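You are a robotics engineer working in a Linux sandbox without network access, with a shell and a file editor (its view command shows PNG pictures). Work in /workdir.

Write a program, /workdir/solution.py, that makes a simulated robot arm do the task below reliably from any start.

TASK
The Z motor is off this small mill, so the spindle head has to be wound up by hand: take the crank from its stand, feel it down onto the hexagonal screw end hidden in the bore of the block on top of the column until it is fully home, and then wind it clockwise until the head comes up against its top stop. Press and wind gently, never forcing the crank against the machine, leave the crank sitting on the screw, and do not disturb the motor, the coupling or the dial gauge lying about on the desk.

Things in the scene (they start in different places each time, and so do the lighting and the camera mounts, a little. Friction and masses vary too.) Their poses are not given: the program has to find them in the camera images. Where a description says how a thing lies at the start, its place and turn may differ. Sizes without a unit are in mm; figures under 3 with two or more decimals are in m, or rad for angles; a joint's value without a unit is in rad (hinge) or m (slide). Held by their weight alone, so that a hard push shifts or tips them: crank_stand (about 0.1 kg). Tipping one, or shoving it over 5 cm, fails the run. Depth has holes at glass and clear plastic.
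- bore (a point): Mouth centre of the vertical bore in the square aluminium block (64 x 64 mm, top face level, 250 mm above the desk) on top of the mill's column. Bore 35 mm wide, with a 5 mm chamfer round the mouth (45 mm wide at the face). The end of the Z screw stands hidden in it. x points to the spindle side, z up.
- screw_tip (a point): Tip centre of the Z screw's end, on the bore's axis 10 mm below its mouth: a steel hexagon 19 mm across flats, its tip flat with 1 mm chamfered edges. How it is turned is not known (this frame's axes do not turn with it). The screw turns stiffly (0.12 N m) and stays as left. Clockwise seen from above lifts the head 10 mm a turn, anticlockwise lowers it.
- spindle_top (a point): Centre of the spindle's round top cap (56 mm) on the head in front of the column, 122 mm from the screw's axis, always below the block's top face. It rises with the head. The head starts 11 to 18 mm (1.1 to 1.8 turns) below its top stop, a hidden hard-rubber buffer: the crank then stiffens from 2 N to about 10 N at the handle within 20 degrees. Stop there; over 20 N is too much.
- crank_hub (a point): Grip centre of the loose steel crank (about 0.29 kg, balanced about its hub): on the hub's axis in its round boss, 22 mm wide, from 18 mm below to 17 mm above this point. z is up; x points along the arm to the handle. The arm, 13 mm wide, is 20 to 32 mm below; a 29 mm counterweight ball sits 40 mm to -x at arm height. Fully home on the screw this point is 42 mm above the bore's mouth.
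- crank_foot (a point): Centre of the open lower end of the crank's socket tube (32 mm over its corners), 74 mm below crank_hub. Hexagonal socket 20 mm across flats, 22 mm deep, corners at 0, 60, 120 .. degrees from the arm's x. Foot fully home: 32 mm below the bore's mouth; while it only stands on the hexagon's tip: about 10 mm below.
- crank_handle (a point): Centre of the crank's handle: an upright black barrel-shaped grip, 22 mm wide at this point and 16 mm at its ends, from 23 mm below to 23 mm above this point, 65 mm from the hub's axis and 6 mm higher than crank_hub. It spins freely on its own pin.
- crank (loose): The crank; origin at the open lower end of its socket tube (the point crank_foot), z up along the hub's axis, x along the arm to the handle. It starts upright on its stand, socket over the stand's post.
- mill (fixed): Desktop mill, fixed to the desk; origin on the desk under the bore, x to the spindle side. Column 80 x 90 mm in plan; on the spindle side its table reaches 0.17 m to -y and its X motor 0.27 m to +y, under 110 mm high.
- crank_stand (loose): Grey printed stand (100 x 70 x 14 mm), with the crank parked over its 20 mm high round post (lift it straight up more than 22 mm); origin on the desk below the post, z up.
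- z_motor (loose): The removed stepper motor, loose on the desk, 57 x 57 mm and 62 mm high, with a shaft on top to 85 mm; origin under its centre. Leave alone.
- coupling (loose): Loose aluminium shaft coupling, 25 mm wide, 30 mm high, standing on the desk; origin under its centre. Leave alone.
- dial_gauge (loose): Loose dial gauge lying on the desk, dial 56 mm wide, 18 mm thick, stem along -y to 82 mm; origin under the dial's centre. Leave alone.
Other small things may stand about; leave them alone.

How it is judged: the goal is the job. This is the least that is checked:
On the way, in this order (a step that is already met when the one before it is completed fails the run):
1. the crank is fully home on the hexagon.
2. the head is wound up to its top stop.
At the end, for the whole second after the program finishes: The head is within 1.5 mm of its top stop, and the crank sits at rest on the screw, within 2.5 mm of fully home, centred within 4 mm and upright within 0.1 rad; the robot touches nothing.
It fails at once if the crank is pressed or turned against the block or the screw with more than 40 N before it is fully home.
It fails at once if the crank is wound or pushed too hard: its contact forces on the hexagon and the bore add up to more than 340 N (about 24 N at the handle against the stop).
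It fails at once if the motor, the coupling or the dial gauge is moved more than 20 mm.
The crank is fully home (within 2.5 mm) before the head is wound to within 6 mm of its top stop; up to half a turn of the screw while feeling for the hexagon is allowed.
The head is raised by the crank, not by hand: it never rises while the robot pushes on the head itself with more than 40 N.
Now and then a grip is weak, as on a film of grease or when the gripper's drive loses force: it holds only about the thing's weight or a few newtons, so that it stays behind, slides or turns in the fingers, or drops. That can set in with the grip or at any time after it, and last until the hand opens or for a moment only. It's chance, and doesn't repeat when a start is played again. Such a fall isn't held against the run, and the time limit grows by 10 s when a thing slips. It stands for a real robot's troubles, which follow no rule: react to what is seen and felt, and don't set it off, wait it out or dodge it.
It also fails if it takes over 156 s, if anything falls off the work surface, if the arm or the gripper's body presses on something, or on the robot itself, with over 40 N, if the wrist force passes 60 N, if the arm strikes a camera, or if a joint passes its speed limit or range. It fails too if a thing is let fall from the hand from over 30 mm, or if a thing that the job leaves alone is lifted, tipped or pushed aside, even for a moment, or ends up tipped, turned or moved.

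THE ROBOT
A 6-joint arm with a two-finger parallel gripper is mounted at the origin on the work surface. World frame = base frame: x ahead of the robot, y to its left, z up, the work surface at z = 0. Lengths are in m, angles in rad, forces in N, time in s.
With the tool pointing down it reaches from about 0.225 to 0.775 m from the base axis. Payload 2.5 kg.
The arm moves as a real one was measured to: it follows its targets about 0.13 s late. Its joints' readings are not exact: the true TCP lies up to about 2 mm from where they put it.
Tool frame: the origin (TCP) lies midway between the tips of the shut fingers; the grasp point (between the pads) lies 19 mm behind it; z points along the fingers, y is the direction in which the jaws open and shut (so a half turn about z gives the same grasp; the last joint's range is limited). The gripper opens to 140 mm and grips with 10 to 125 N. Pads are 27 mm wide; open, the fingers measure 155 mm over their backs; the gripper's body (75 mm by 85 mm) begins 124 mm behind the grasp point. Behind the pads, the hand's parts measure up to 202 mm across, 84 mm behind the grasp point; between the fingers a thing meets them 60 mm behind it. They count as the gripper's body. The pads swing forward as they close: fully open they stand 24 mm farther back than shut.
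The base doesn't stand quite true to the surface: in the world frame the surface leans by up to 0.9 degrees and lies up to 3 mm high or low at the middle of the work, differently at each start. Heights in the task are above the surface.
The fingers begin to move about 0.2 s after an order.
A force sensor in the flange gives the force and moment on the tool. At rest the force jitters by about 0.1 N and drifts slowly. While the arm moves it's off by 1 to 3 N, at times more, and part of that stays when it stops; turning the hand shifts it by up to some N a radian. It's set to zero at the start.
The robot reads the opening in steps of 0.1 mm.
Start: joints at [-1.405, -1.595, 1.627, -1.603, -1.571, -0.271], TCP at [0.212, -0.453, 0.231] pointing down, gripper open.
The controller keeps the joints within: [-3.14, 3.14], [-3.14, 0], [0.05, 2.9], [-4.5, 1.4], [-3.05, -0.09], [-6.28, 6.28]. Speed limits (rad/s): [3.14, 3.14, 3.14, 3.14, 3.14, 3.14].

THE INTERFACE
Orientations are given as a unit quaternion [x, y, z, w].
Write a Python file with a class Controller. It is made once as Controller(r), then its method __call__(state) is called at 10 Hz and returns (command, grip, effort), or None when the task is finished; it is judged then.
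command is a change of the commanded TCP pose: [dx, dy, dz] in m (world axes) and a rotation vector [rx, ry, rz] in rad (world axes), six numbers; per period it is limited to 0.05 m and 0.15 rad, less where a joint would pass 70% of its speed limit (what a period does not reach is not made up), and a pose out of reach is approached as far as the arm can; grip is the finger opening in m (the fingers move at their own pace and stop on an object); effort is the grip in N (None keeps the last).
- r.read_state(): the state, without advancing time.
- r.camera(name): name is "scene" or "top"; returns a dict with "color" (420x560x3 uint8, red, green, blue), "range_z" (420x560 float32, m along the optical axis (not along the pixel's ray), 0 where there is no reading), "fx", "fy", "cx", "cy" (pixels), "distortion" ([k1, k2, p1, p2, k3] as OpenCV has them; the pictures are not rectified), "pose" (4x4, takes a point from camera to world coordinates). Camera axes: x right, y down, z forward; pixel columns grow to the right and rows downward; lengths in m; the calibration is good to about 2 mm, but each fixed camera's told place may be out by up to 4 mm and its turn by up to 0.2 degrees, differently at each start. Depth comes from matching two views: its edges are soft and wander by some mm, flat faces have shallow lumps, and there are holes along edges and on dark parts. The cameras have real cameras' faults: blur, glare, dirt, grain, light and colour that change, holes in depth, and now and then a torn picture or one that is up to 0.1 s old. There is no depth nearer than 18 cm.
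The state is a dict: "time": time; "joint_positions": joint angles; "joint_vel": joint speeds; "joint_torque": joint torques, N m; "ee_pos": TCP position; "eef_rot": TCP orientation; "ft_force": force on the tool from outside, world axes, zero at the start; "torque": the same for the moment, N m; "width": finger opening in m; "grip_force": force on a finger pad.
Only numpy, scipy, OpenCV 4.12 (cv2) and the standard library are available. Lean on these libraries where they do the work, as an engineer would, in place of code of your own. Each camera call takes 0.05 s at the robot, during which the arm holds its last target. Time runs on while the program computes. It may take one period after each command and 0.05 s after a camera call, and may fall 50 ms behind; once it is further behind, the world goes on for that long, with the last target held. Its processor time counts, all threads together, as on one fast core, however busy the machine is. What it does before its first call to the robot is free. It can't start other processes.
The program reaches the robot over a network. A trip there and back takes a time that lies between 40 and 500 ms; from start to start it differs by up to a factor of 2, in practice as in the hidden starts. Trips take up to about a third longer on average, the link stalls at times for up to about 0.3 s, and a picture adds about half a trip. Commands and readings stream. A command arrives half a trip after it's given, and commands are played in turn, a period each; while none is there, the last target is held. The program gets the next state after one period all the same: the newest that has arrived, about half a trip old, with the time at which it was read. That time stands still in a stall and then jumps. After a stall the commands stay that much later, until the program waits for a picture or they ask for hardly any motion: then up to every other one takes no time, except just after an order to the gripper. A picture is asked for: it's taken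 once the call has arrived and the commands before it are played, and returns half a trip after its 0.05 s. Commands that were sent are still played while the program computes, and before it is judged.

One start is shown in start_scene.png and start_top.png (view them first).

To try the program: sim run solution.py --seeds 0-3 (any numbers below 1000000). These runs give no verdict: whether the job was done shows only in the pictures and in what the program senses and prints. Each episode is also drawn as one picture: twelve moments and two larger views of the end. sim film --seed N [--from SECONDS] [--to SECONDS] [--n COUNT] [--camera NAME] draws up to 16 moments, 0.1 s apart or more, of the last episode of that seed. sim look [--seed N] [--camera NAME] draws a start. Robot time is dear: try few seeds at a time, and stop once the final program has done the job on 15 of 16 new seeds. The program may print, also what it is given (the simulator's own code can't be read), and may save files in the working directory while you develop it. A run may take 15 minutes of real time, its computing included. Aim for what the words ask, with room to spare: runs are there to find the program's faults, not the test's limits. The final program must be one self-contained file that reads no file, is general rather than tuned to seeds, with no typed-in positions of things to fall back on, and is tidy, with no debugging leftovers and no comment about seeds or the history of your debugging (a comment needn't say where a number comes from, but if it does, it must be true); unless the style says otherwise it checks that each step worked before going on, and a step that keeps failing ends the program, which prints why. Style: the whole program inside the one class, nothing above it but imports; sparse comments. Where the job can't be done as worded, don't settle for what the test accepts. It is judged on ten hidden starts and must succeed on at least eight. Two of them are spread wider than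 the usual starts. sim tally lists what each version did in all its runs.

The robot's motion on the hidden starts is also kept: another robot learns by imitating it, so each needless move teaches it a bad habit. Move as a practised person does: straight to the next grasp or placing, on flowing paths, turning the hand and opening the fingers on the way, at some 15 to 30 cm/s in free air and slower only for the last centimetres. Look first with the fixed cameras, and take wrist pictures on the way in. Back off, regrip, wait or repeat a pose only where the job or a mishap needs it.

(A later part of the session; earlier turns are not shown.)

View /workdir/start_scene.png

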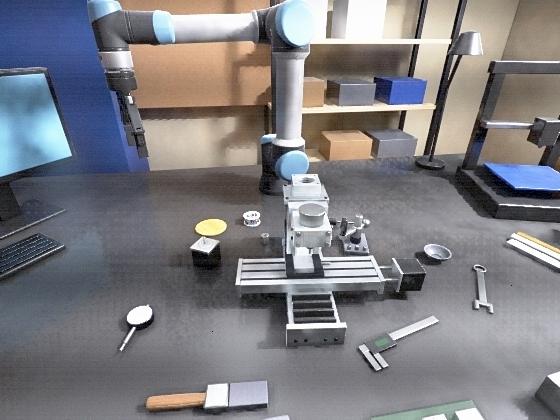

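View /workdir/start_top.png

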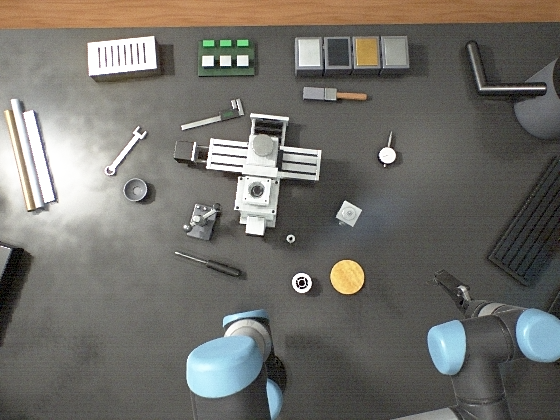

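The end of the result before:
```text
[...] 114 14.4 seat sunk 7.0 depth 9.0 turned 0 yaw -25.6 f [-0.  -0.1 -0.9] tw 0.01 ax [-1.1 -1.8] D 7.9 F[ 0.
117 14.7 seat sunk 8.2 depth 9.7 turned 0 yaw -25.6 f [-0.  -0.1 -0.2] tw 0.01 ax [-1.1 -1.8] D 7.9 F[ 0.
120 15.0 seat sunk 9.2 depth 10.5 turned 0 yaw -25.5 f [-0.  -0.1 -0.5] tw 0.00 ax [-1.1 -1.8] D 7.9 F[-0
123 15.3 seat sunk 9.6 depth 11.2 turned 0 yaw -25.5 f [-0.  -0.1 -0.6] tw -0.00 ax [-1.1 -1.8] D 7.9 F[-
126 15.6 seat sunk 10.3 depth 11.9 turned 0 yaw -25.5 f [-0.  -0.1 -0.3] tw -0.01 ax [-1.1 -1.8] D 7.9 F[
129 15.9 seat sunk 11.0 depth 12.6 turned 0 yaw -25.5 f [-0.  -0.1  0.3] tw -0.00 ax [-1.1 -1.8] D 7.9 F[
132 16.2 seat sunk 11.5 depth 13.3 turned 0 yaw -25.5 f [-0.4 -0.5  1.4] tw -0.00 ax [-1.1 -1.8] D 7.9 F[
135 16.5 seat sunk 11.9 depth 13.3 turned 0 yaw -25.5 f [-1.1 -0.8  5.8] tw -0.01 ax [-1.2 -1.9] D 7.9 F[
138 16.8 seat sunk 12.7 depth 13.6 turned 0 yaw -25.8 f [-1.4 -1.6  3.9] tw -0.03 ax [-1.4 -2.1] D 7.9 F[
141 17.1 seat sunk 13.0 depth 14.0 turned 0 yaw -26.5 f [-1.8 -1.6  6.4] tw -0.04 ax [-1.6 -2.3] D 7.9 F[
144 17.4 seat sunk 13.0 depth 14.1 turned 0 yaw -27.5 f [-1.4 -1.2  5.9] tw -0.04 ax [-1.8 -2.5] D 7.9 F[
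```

```bash
cd /workdir && cat t4.py gt.py t9.py; for s in 311 312 313 314 315; do sim film --seed $s --n 2 --camera top; done; python3 -c "
import cv2,glob
for f in sorted(glob.glob('pics/part_*_31[1-5].png')): print(f,cv2.imread(f).shape)"
```

```text
import pickle,glob,numpy as np,cv2,sys
from solution import *
from t1 import draw
np.set_printoptions(precision=1,suppress=True,linewidth=200)
class R:
    def __init__(s,sh): s.q={n:[x for m,l,*_ in sh if m==n for x in l] for n in('top','scene')}
    def camera(s,n): return s.q[n].pop(0)
def load(pid):
    sh=pickle.load(open(sorted(glob.glob('logs/s_*_%s.pkl'%pid))[-1],'rb'))
    c=Controller(R(sh));c.survey();c.r=R(sh);return c,sh
def depth_gap(c,v):
    p=c.smooth_points(v,c.bore,.05);r=np.linalg.norm((p-c.bore)[:,:2],axis=1);h=c.height(p)
    return c.cap_height(v)-np.median(h[(r>.024)&(r<.03)&(h>.243)])
def edge_gap(c,v,img=None):
    d=c.cap-c.bore;yaw=np.arctan2(d[1],d[0]);turn=c.upright(yaw)
    t=np.linspace(-.028,.028,15)
    sq=turn.apply(c.grid([-.032,.032],t,[0]));dz=np.arange(-16,17)*.00025
    g=c.contrast(v,c.bore+np.outer(dz,c.up)[:,None]+sq,c.up)
    sc=abs(g.reshape(len(dz),2,-1).mean(2));zb=dz[sc.sum(1).argmax()]
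    rim=c.lean.apply(c.ring(.028,0,48));G=c.grid(yaw+np.arange(-12,13)*.005,c.cap_height(v)-.25+np.arange(-16,17)*.00025)
    P=c.bore+c.upright(G[:,0]).apply([.122,0,0])+np.outer(G[:,1],c.up)
    s=abs(c.contrast(v,P[:,None]+rim,rim/.028)).mean(1);k=s.argmax()
    if img is not None: T.append(draw(c,v,img,np.vstack([P[k]+rim[::2],c.bore+zb*c.up+sq[::2]]),(P[k]+c.bore)/2,R=50,S=4))
    return G[k,1],zb,dz[sc[:,0].argmax()],dz[sc[:,1].argmax()]
if __name__=='__main__':
  T=[]
  for pid,turns in ((4759,1.45),(4760,1.222),(6448,1.35),(6447,1.183),(6451,1.275)):
    c,sh=load(pid)
    top=c.look('top',2);s0=c.look('scene');s1=c.look('scene');s2=c.look('scene')
    g=-turns*10
    print(g,'top',round(depth_gap(c,top)*1e3-g,1),'sc',np.array([depth_gap(c,s0)*1e3-g,depth_gap(c,s1)*1e3-g,depth_gap(c,s2)*1e3]),'edge',np.array(edge_gap(c,s0,sh[1][1][0]['color']))*1e3-[g,0,0,0],np.array(edge_gap(c,s1))*1e3-[g,0,0,0],np.array(edge_gap(c,s2,sh[3][1][0]['color']))*1e3)
  cv2.imwrite('pics/a.png',np.vstack([np.hstack(T[::2]),np.hstack(T[1::2])]))
import pickle,glob,numpy as np
from scipy.spatial.transform import Rotation as Rot
out=[]
for f in sorted(glob.glob('logs/s_*.pkl')):
    L=pickle.load(open(f.replace('/s_','/l_'),'rb'));tags=[s['tag'] for s in L]
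    if 'shift' not in tags and f.split('_')[-1]!='8242.pkl': continue
    k=tags.index('shift') if 'shift' in tags else tags.index('recover')
    if any(t in('recover','reland') for t in tags[:k]) or max(s['width'] for s in L[k-40:k])>.021: continue
    sh=pickle.load(open(f,'rb'));n,shots,pos,q=[x for x in sh if x[0]=='scene'][1]
    end=L[k-1]['ee_pos'];d=pos-end
    out.append((int(f.split('_')[-1][:-4]),np.r_[d[:2],d[2]-.032-.0003]))
    print(out[-1][0],(out[-1][1]*1e3).round(1),round(np.degrees((Rot.from_quat(L[k-1]['eef_rot'])*Rot.from_quat(q).inv()).magnitude())))
pickle.dump(out,open('gt.pkl','wb'))
from t4 import *
T=[]
for pid in sys.argv[1:]:
    c,sh=load(pid);scs=[x for x in sh if x[0]=='scene'];n,shots,pos,q=scs[1]
    c.r.q['scene']=[scs[0][1][0],shots[0]];v0=c.look('scene');v=c.look('scene');rot=Rot.from_quat(q)
    t=c.upright(c.mill_yaw);Q=t.inv().apply(c.smooth_points(v0,c.bore,.06)-c.bore)
    r=np.hypot(Q[:,0],Q[:,1]);face=(abs(Q[:,:2]).max(1)<.028)&(r>.024)&(Q[:,2]>-.016)
    print(pid,'face z',np.median(Q[face,2])*1e3,'hover pos',(pos-c.bore)*1e3)
    hub=pos+.011*c.up;p=c.smooth_points(v,hub,.13);qq=rot.inv().apply(p-pos);p=p[~((abs(qq[:,0])<.026)&(qq[:,2]<.007))&(c.height(p)>.255)]
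    y=c.yaw_of(rot);G=[(hub+s*c.up,c.upright(y+a)) for a in(0,np.pi) for s in np.arange(-.02,.016,.005)]
    h,to=c.fit_crank(p,G);print('  fit',(h-hub)*1e3)
    tw=to.inv().apply(v['eye']-h);P=np.vstack([to.apply(np.vstack([c.crank_outline(tw)[0],c.ring(.015,-.074,16)]))+h,c.bore+t.apply(np.vstack([c.grid([-.032,.032],np.linspace(-.032,.032,9),[0])]))])
    im=np.full((528,528,3),255,np.uint8);L=to.inv().apply(c.smooth_points(v,hub-.03*c.up,.13)-h)
    g=c.grid(np.arange(-88,88)*.001,[0],np.arange(-110,66)*.001);m=abs(c.crank_distance(g))<.0005
    for x,_,z in g[m]: cv2.circle(im,(int(264+x*3e3),int(198-z*3e3)),1,(0,0,255),-1)
    for x,_,z in L: cv2.circle(im,(int(264+x*3e3),int(198-z*3e3)),1,(0,0,0),-1)
    T.append(np.vstack([draw(c,v,shots[0]['color'],P,h-.035*c.up,44,6),im]))
cv2.imwrite('pics/a.png',np.hstack(T))
picture: /workdir/pics/part_6_311.png
picture: /workdir/pics/part_7_312.png
picture: /workdir/pics/part_8_313.png
picture: /workdir/pics/part_9_314.png
picture: /workdir/pics/part_10_315.png
pics/part_10_315.png (450, 1200, 3)
pics/part_5_315.png (675, 1200, 3)
pics/part_6_311.png (450, 1200, 3)
pics/part_7_312.png (450, 1200, 3)
pics/part_8_313.png (450, 1200, 3)
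pics/part_9_314.png (450, 1200, 3)
```

```bash
cd /workdir && cat > t12.py <<'E'
from t4 import *
T=[]
for pid in sys.argv[1:]:
    c,sh=load(pid);scs=[x for x in sh if x[0]=='scene'];n,shots,pos,q=scs[1]
    top=c.look('top',2)
    c.r.q['scene']=[scs[0][1][0],shots[0]];v0=c.look('scene');v=c.look('scene');rot=Rot.from_quat(q)
    t=c.upright(c.mill_yaw)
    sq=np.vstack([c.grid([-.032,.032],np.linspace(-.032,.032,9),[0]),c.grid([-.032,.032],[-.032,.032],np.linspace(-.02,0,5)),c.ring(.0225,0,16)])
    P=c.bore+t.apply(sq)
    print(pid,'yaw',np.degrees(c.mill_yaw),'again',(c.block_from_side(v0,c.bore)-c.bore)*1e3,(c.block_from_side(v,c.bore)-c.bore)*1e3)
    Q=t.inv().apply(c.smooth_points(v0,c.bore,.062)-c.bore);Q=Q[Q[:,2]>-.02]
    im=np.full((480,480,3),255,np.uint8);cv2.rectangle(im,(240-128,240-128),(240+128,240+128),(0,0,255))
    for x,y,z in Q: cv2.circle(im,(int(240+y*4e3),int(240+x*4e3)),2,(0,0,0) if z>-.004 else (255,0,0),-1)
    T.append(np.vstack([draw(c,v0,scs[0][1][0]['color'],P,c.bore,30,8),draw(c,top,sh[0][1][0]['color'],P,c.bore,30,8),im]))
cv2.imwrite('pics/a.png',np.hstack(T))
E
python3 t12.py 9099 9100 9103
python3 - <<'E'
import cv2,glob,numpy as np
o=[]
for f in ['pics/part_6_311.png','pics/part_7_312.png','pics/part_8_313.png','pics/part_9_314.png','pics/part_10_315.png']:
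    im=cv2.imread(f);a,b=im[:,:600],im[:,600:]
    a,b=[cv2.cvtColor(x,cv2.COLOR_BGR2GRAY) for x in (a,b)]
    o.append(np.dstack([a,a,b]))
o.append(o[0]*0)
cv2.imwrite('pics/b.png',np.vstack([np.hstack(o[:3]),np.hstack(o[3:])]))
E
```

View /workdir/pics/a.png

View /workdir/pics/b.png

```text
9099 yaw 356.0 again [ 0. -0. -0.] [-0.3  0.2 -0.6]
9100 yaw 2.0 again [-0.  0.  0.] [-0.6 -1.3  0.2]
9103 yaw 6.000000000000001 again [ 0. -0. -0.] [-0.7 -2.7  0.9]
```

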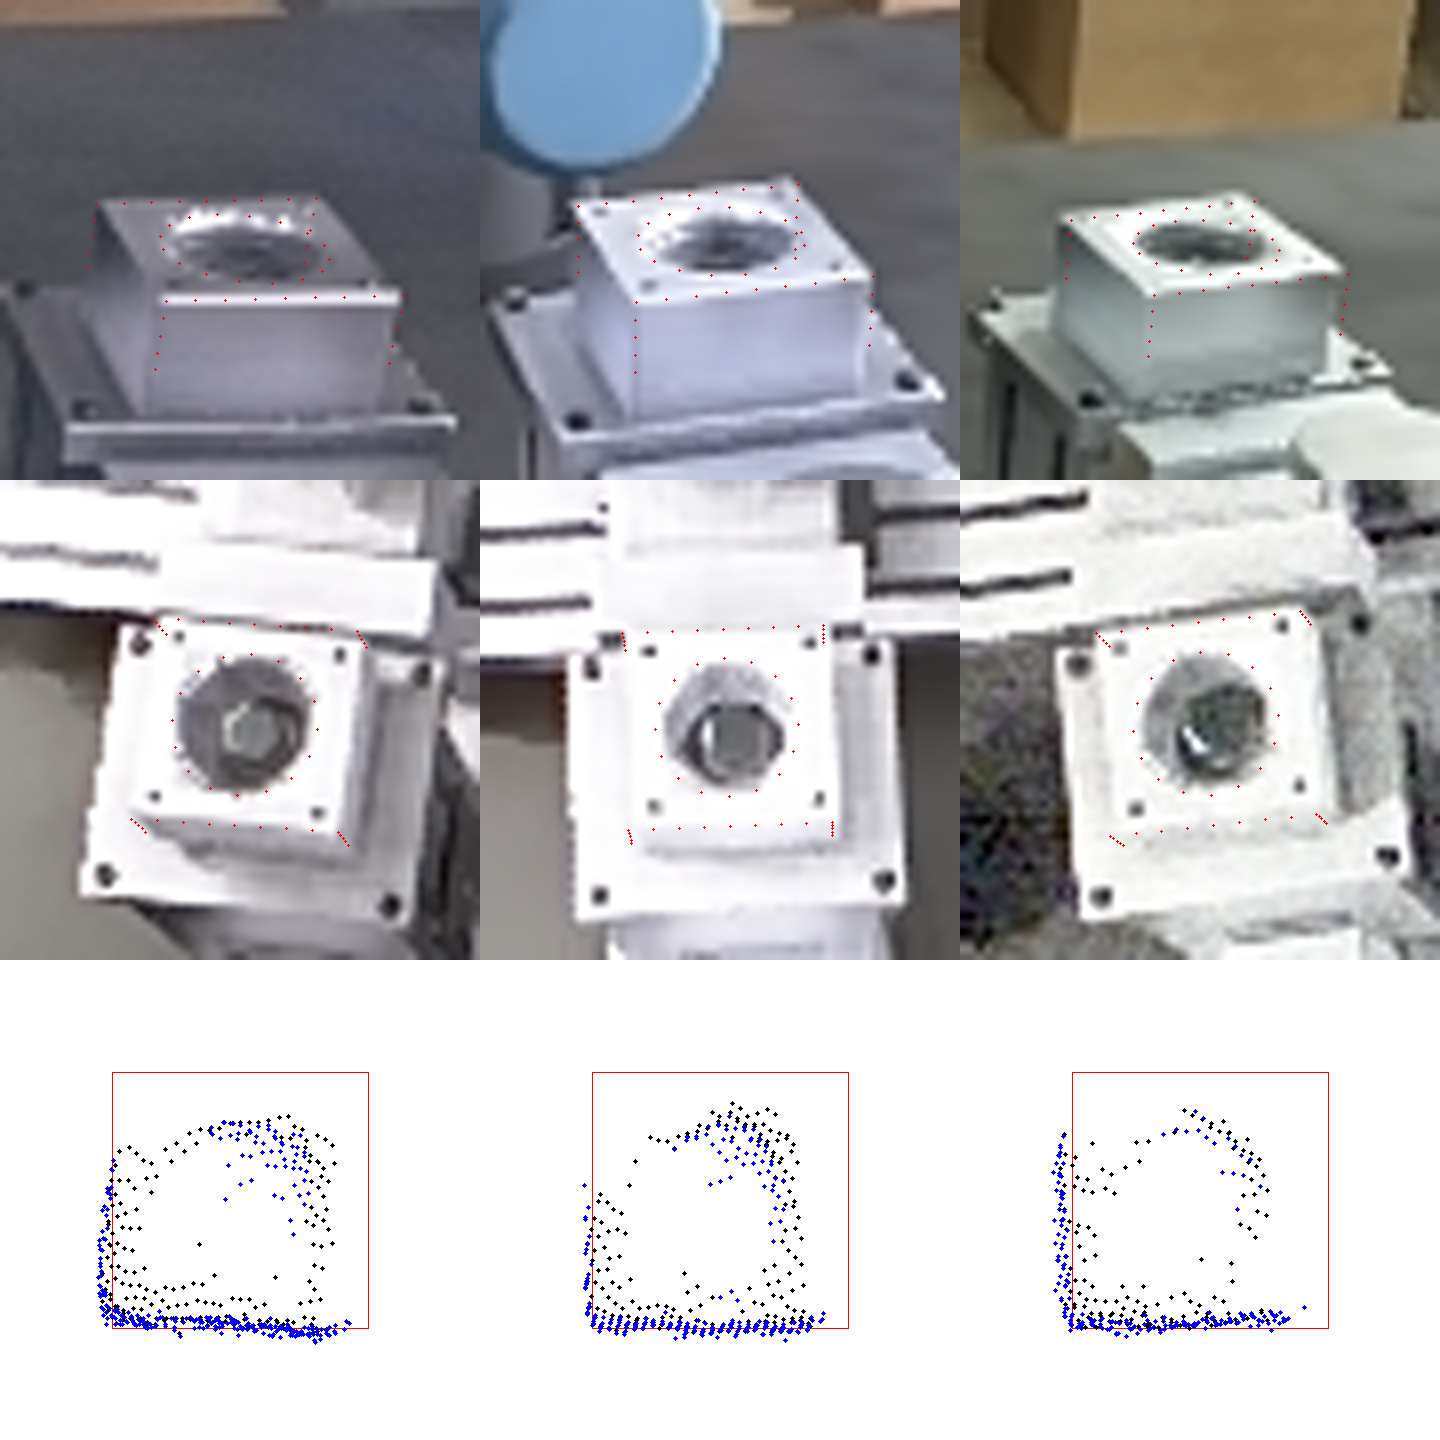

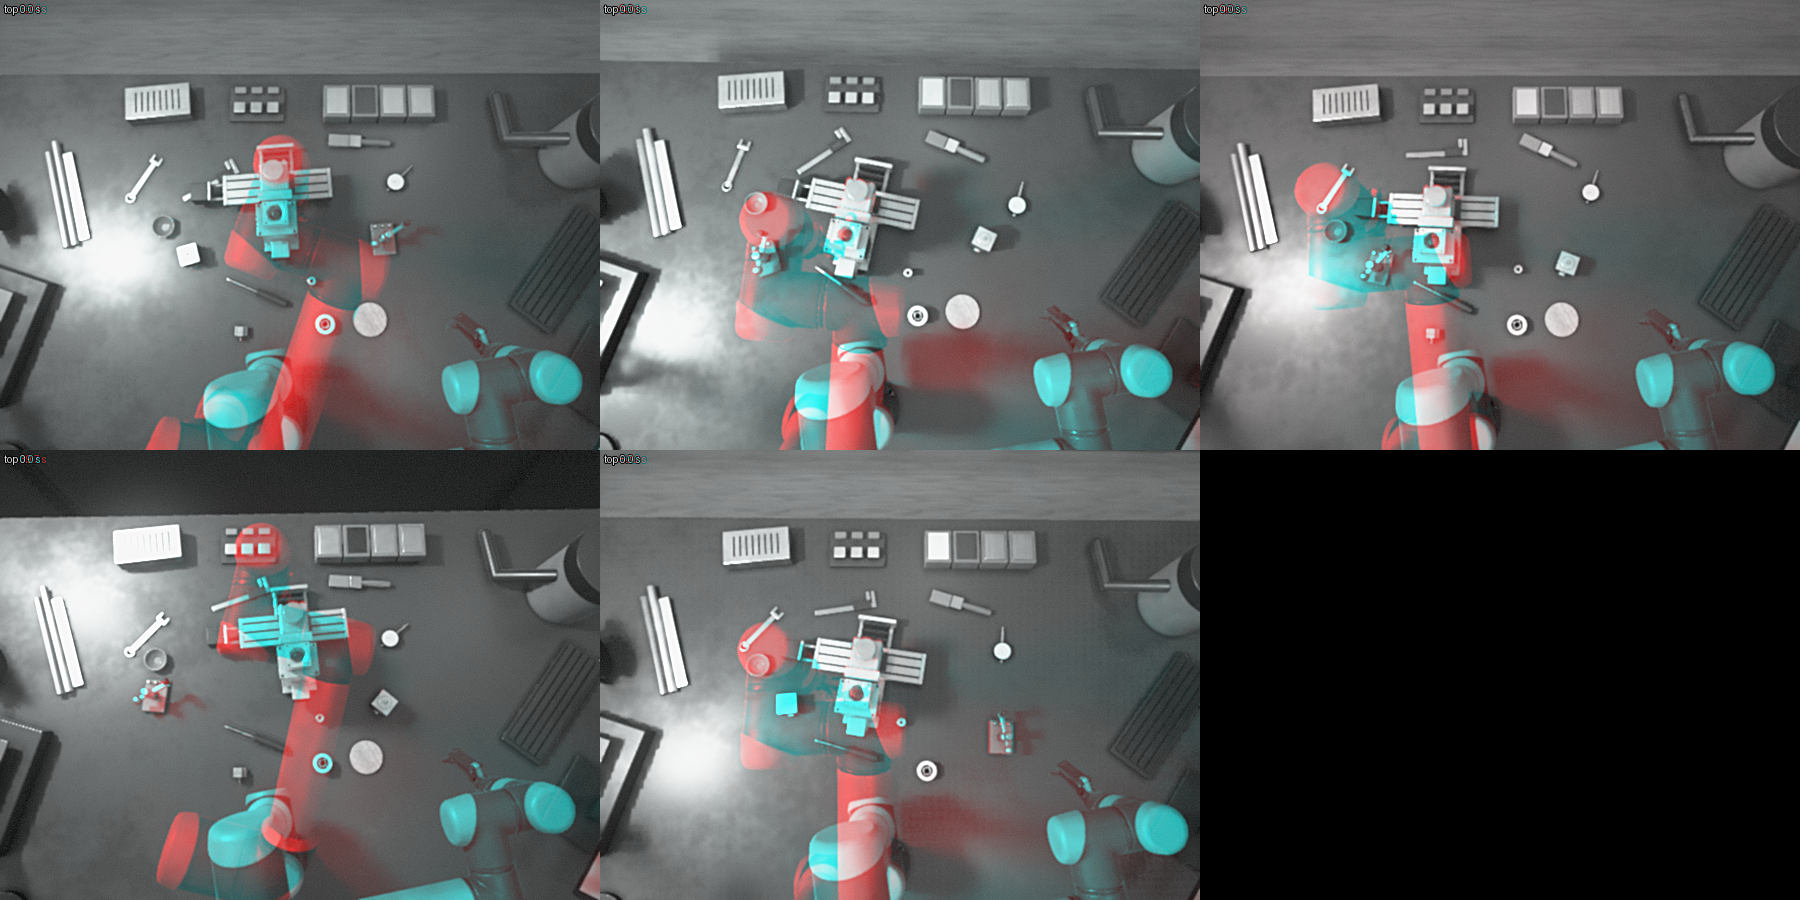

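```bash
cd /workdir && python3 - <<'E'
import cv2,numpy as np,ast
o=[]
for s in range(300,316):
    im=cv2.imread('pics/film_%d_%d.png'%(69 if s<308 else 77,s))[675+110:675+310,600+220:600+480]
    im=cv2.resize(im,None,fx=1.7,fy=1.7,interpolation=cv2.INTER_CUBIC);cv2.putText(im,str(s),(4,20),0,.7,(0,255,255),2);o.append(im)
cv2.imwrite('pics/a.png',np.vstack([np.hstack(o[i:i+4]) for i in range(0,16,4)]))
print([type(n).__name__ for n in ast.parse(open('solution.py').read()).body])
E
grep -nE "DBG|seed|open\(|pickle" solution.py; wc -l solution.py; sim tally | tail -1
```

View /workdir/pics/a.png

```text
['Import', 'Import', 'ImportFrom', 'ImportFrom', 'ClassDef']
680 solution.py
version 20, solution.py as it stands: 16 runs, on seeds 300-315; peak wrist force 24 N, highest fall 0 mm, largest shift of a thing to be left alone 6 mm
```

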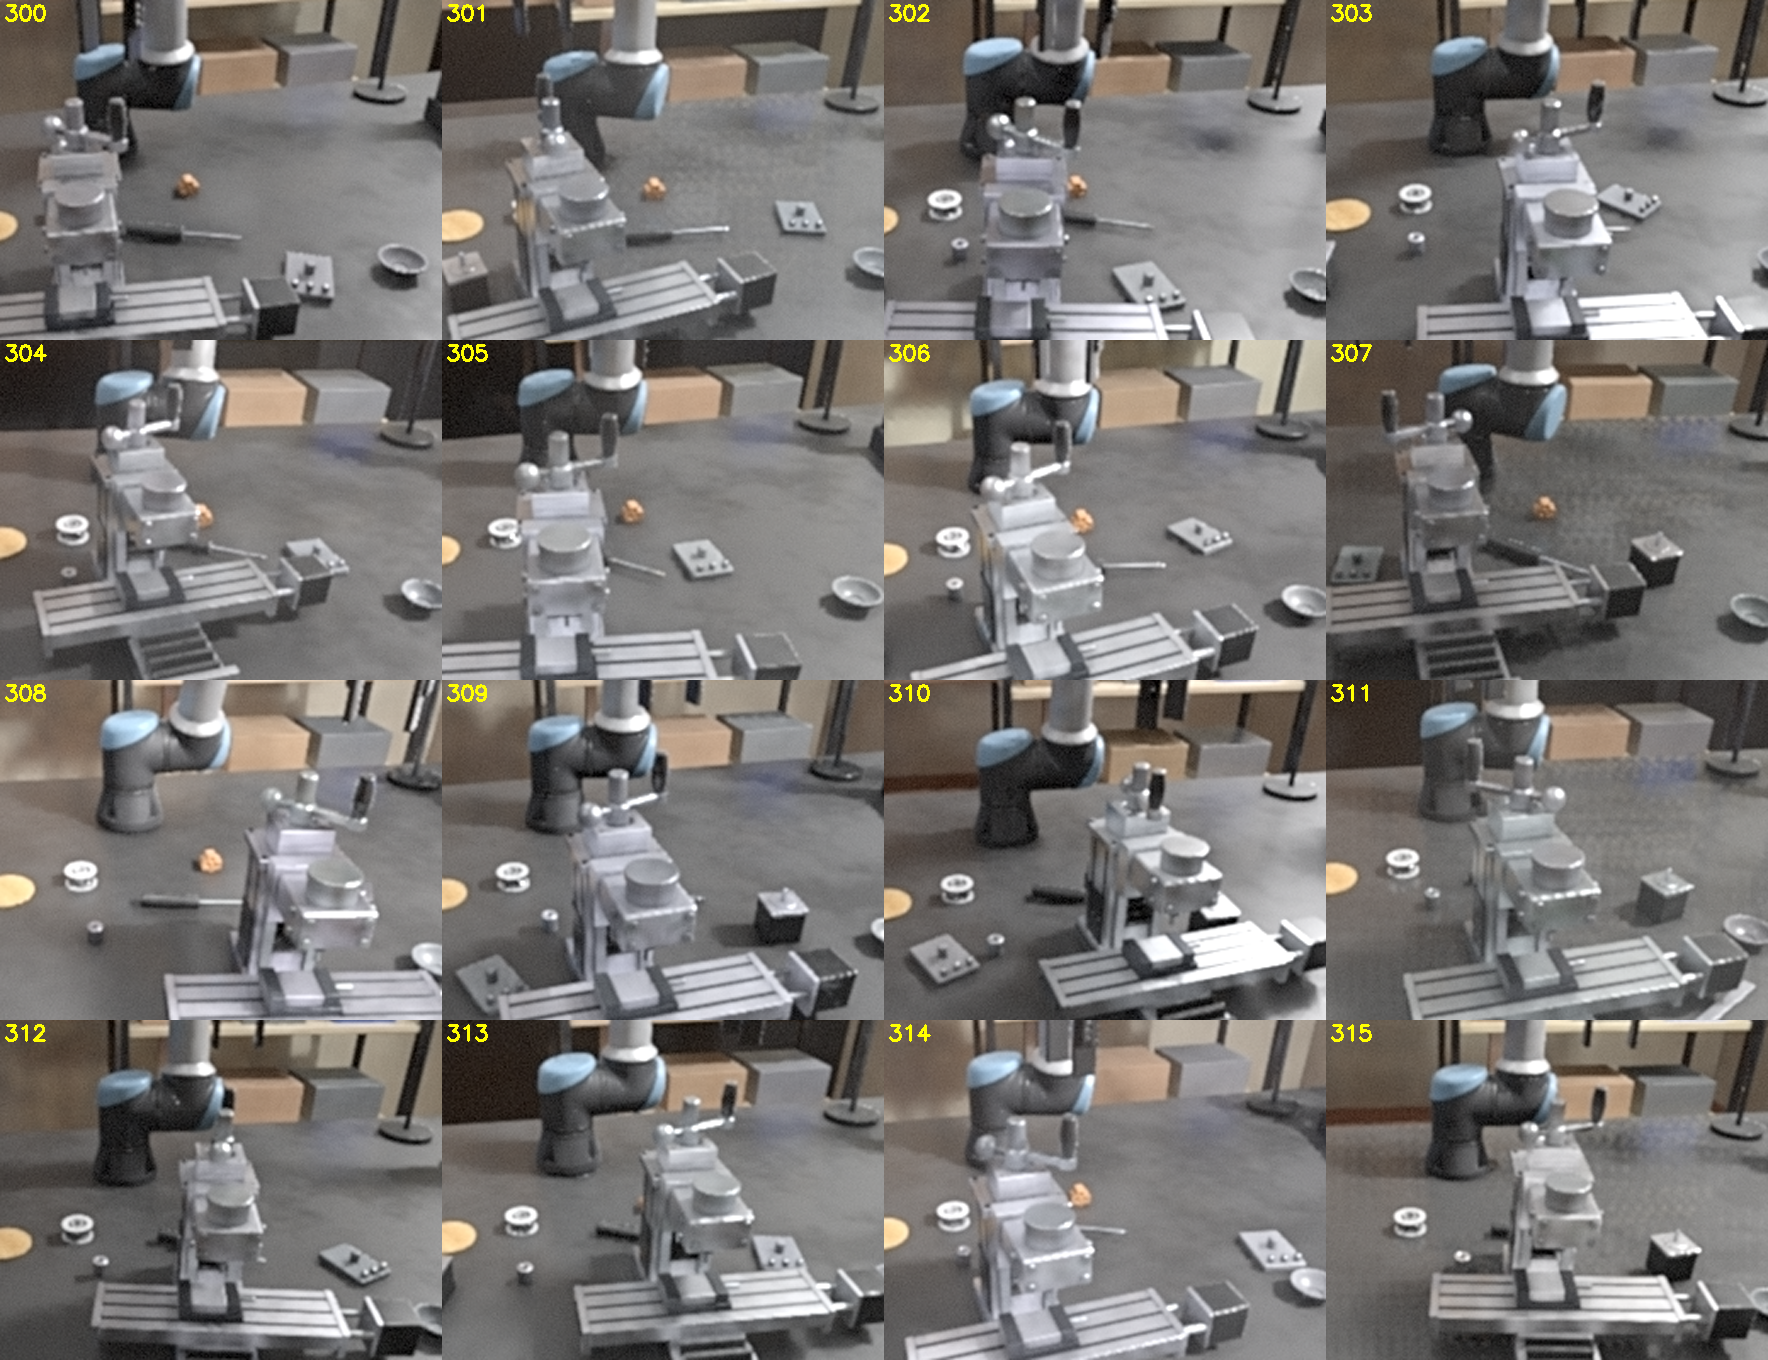

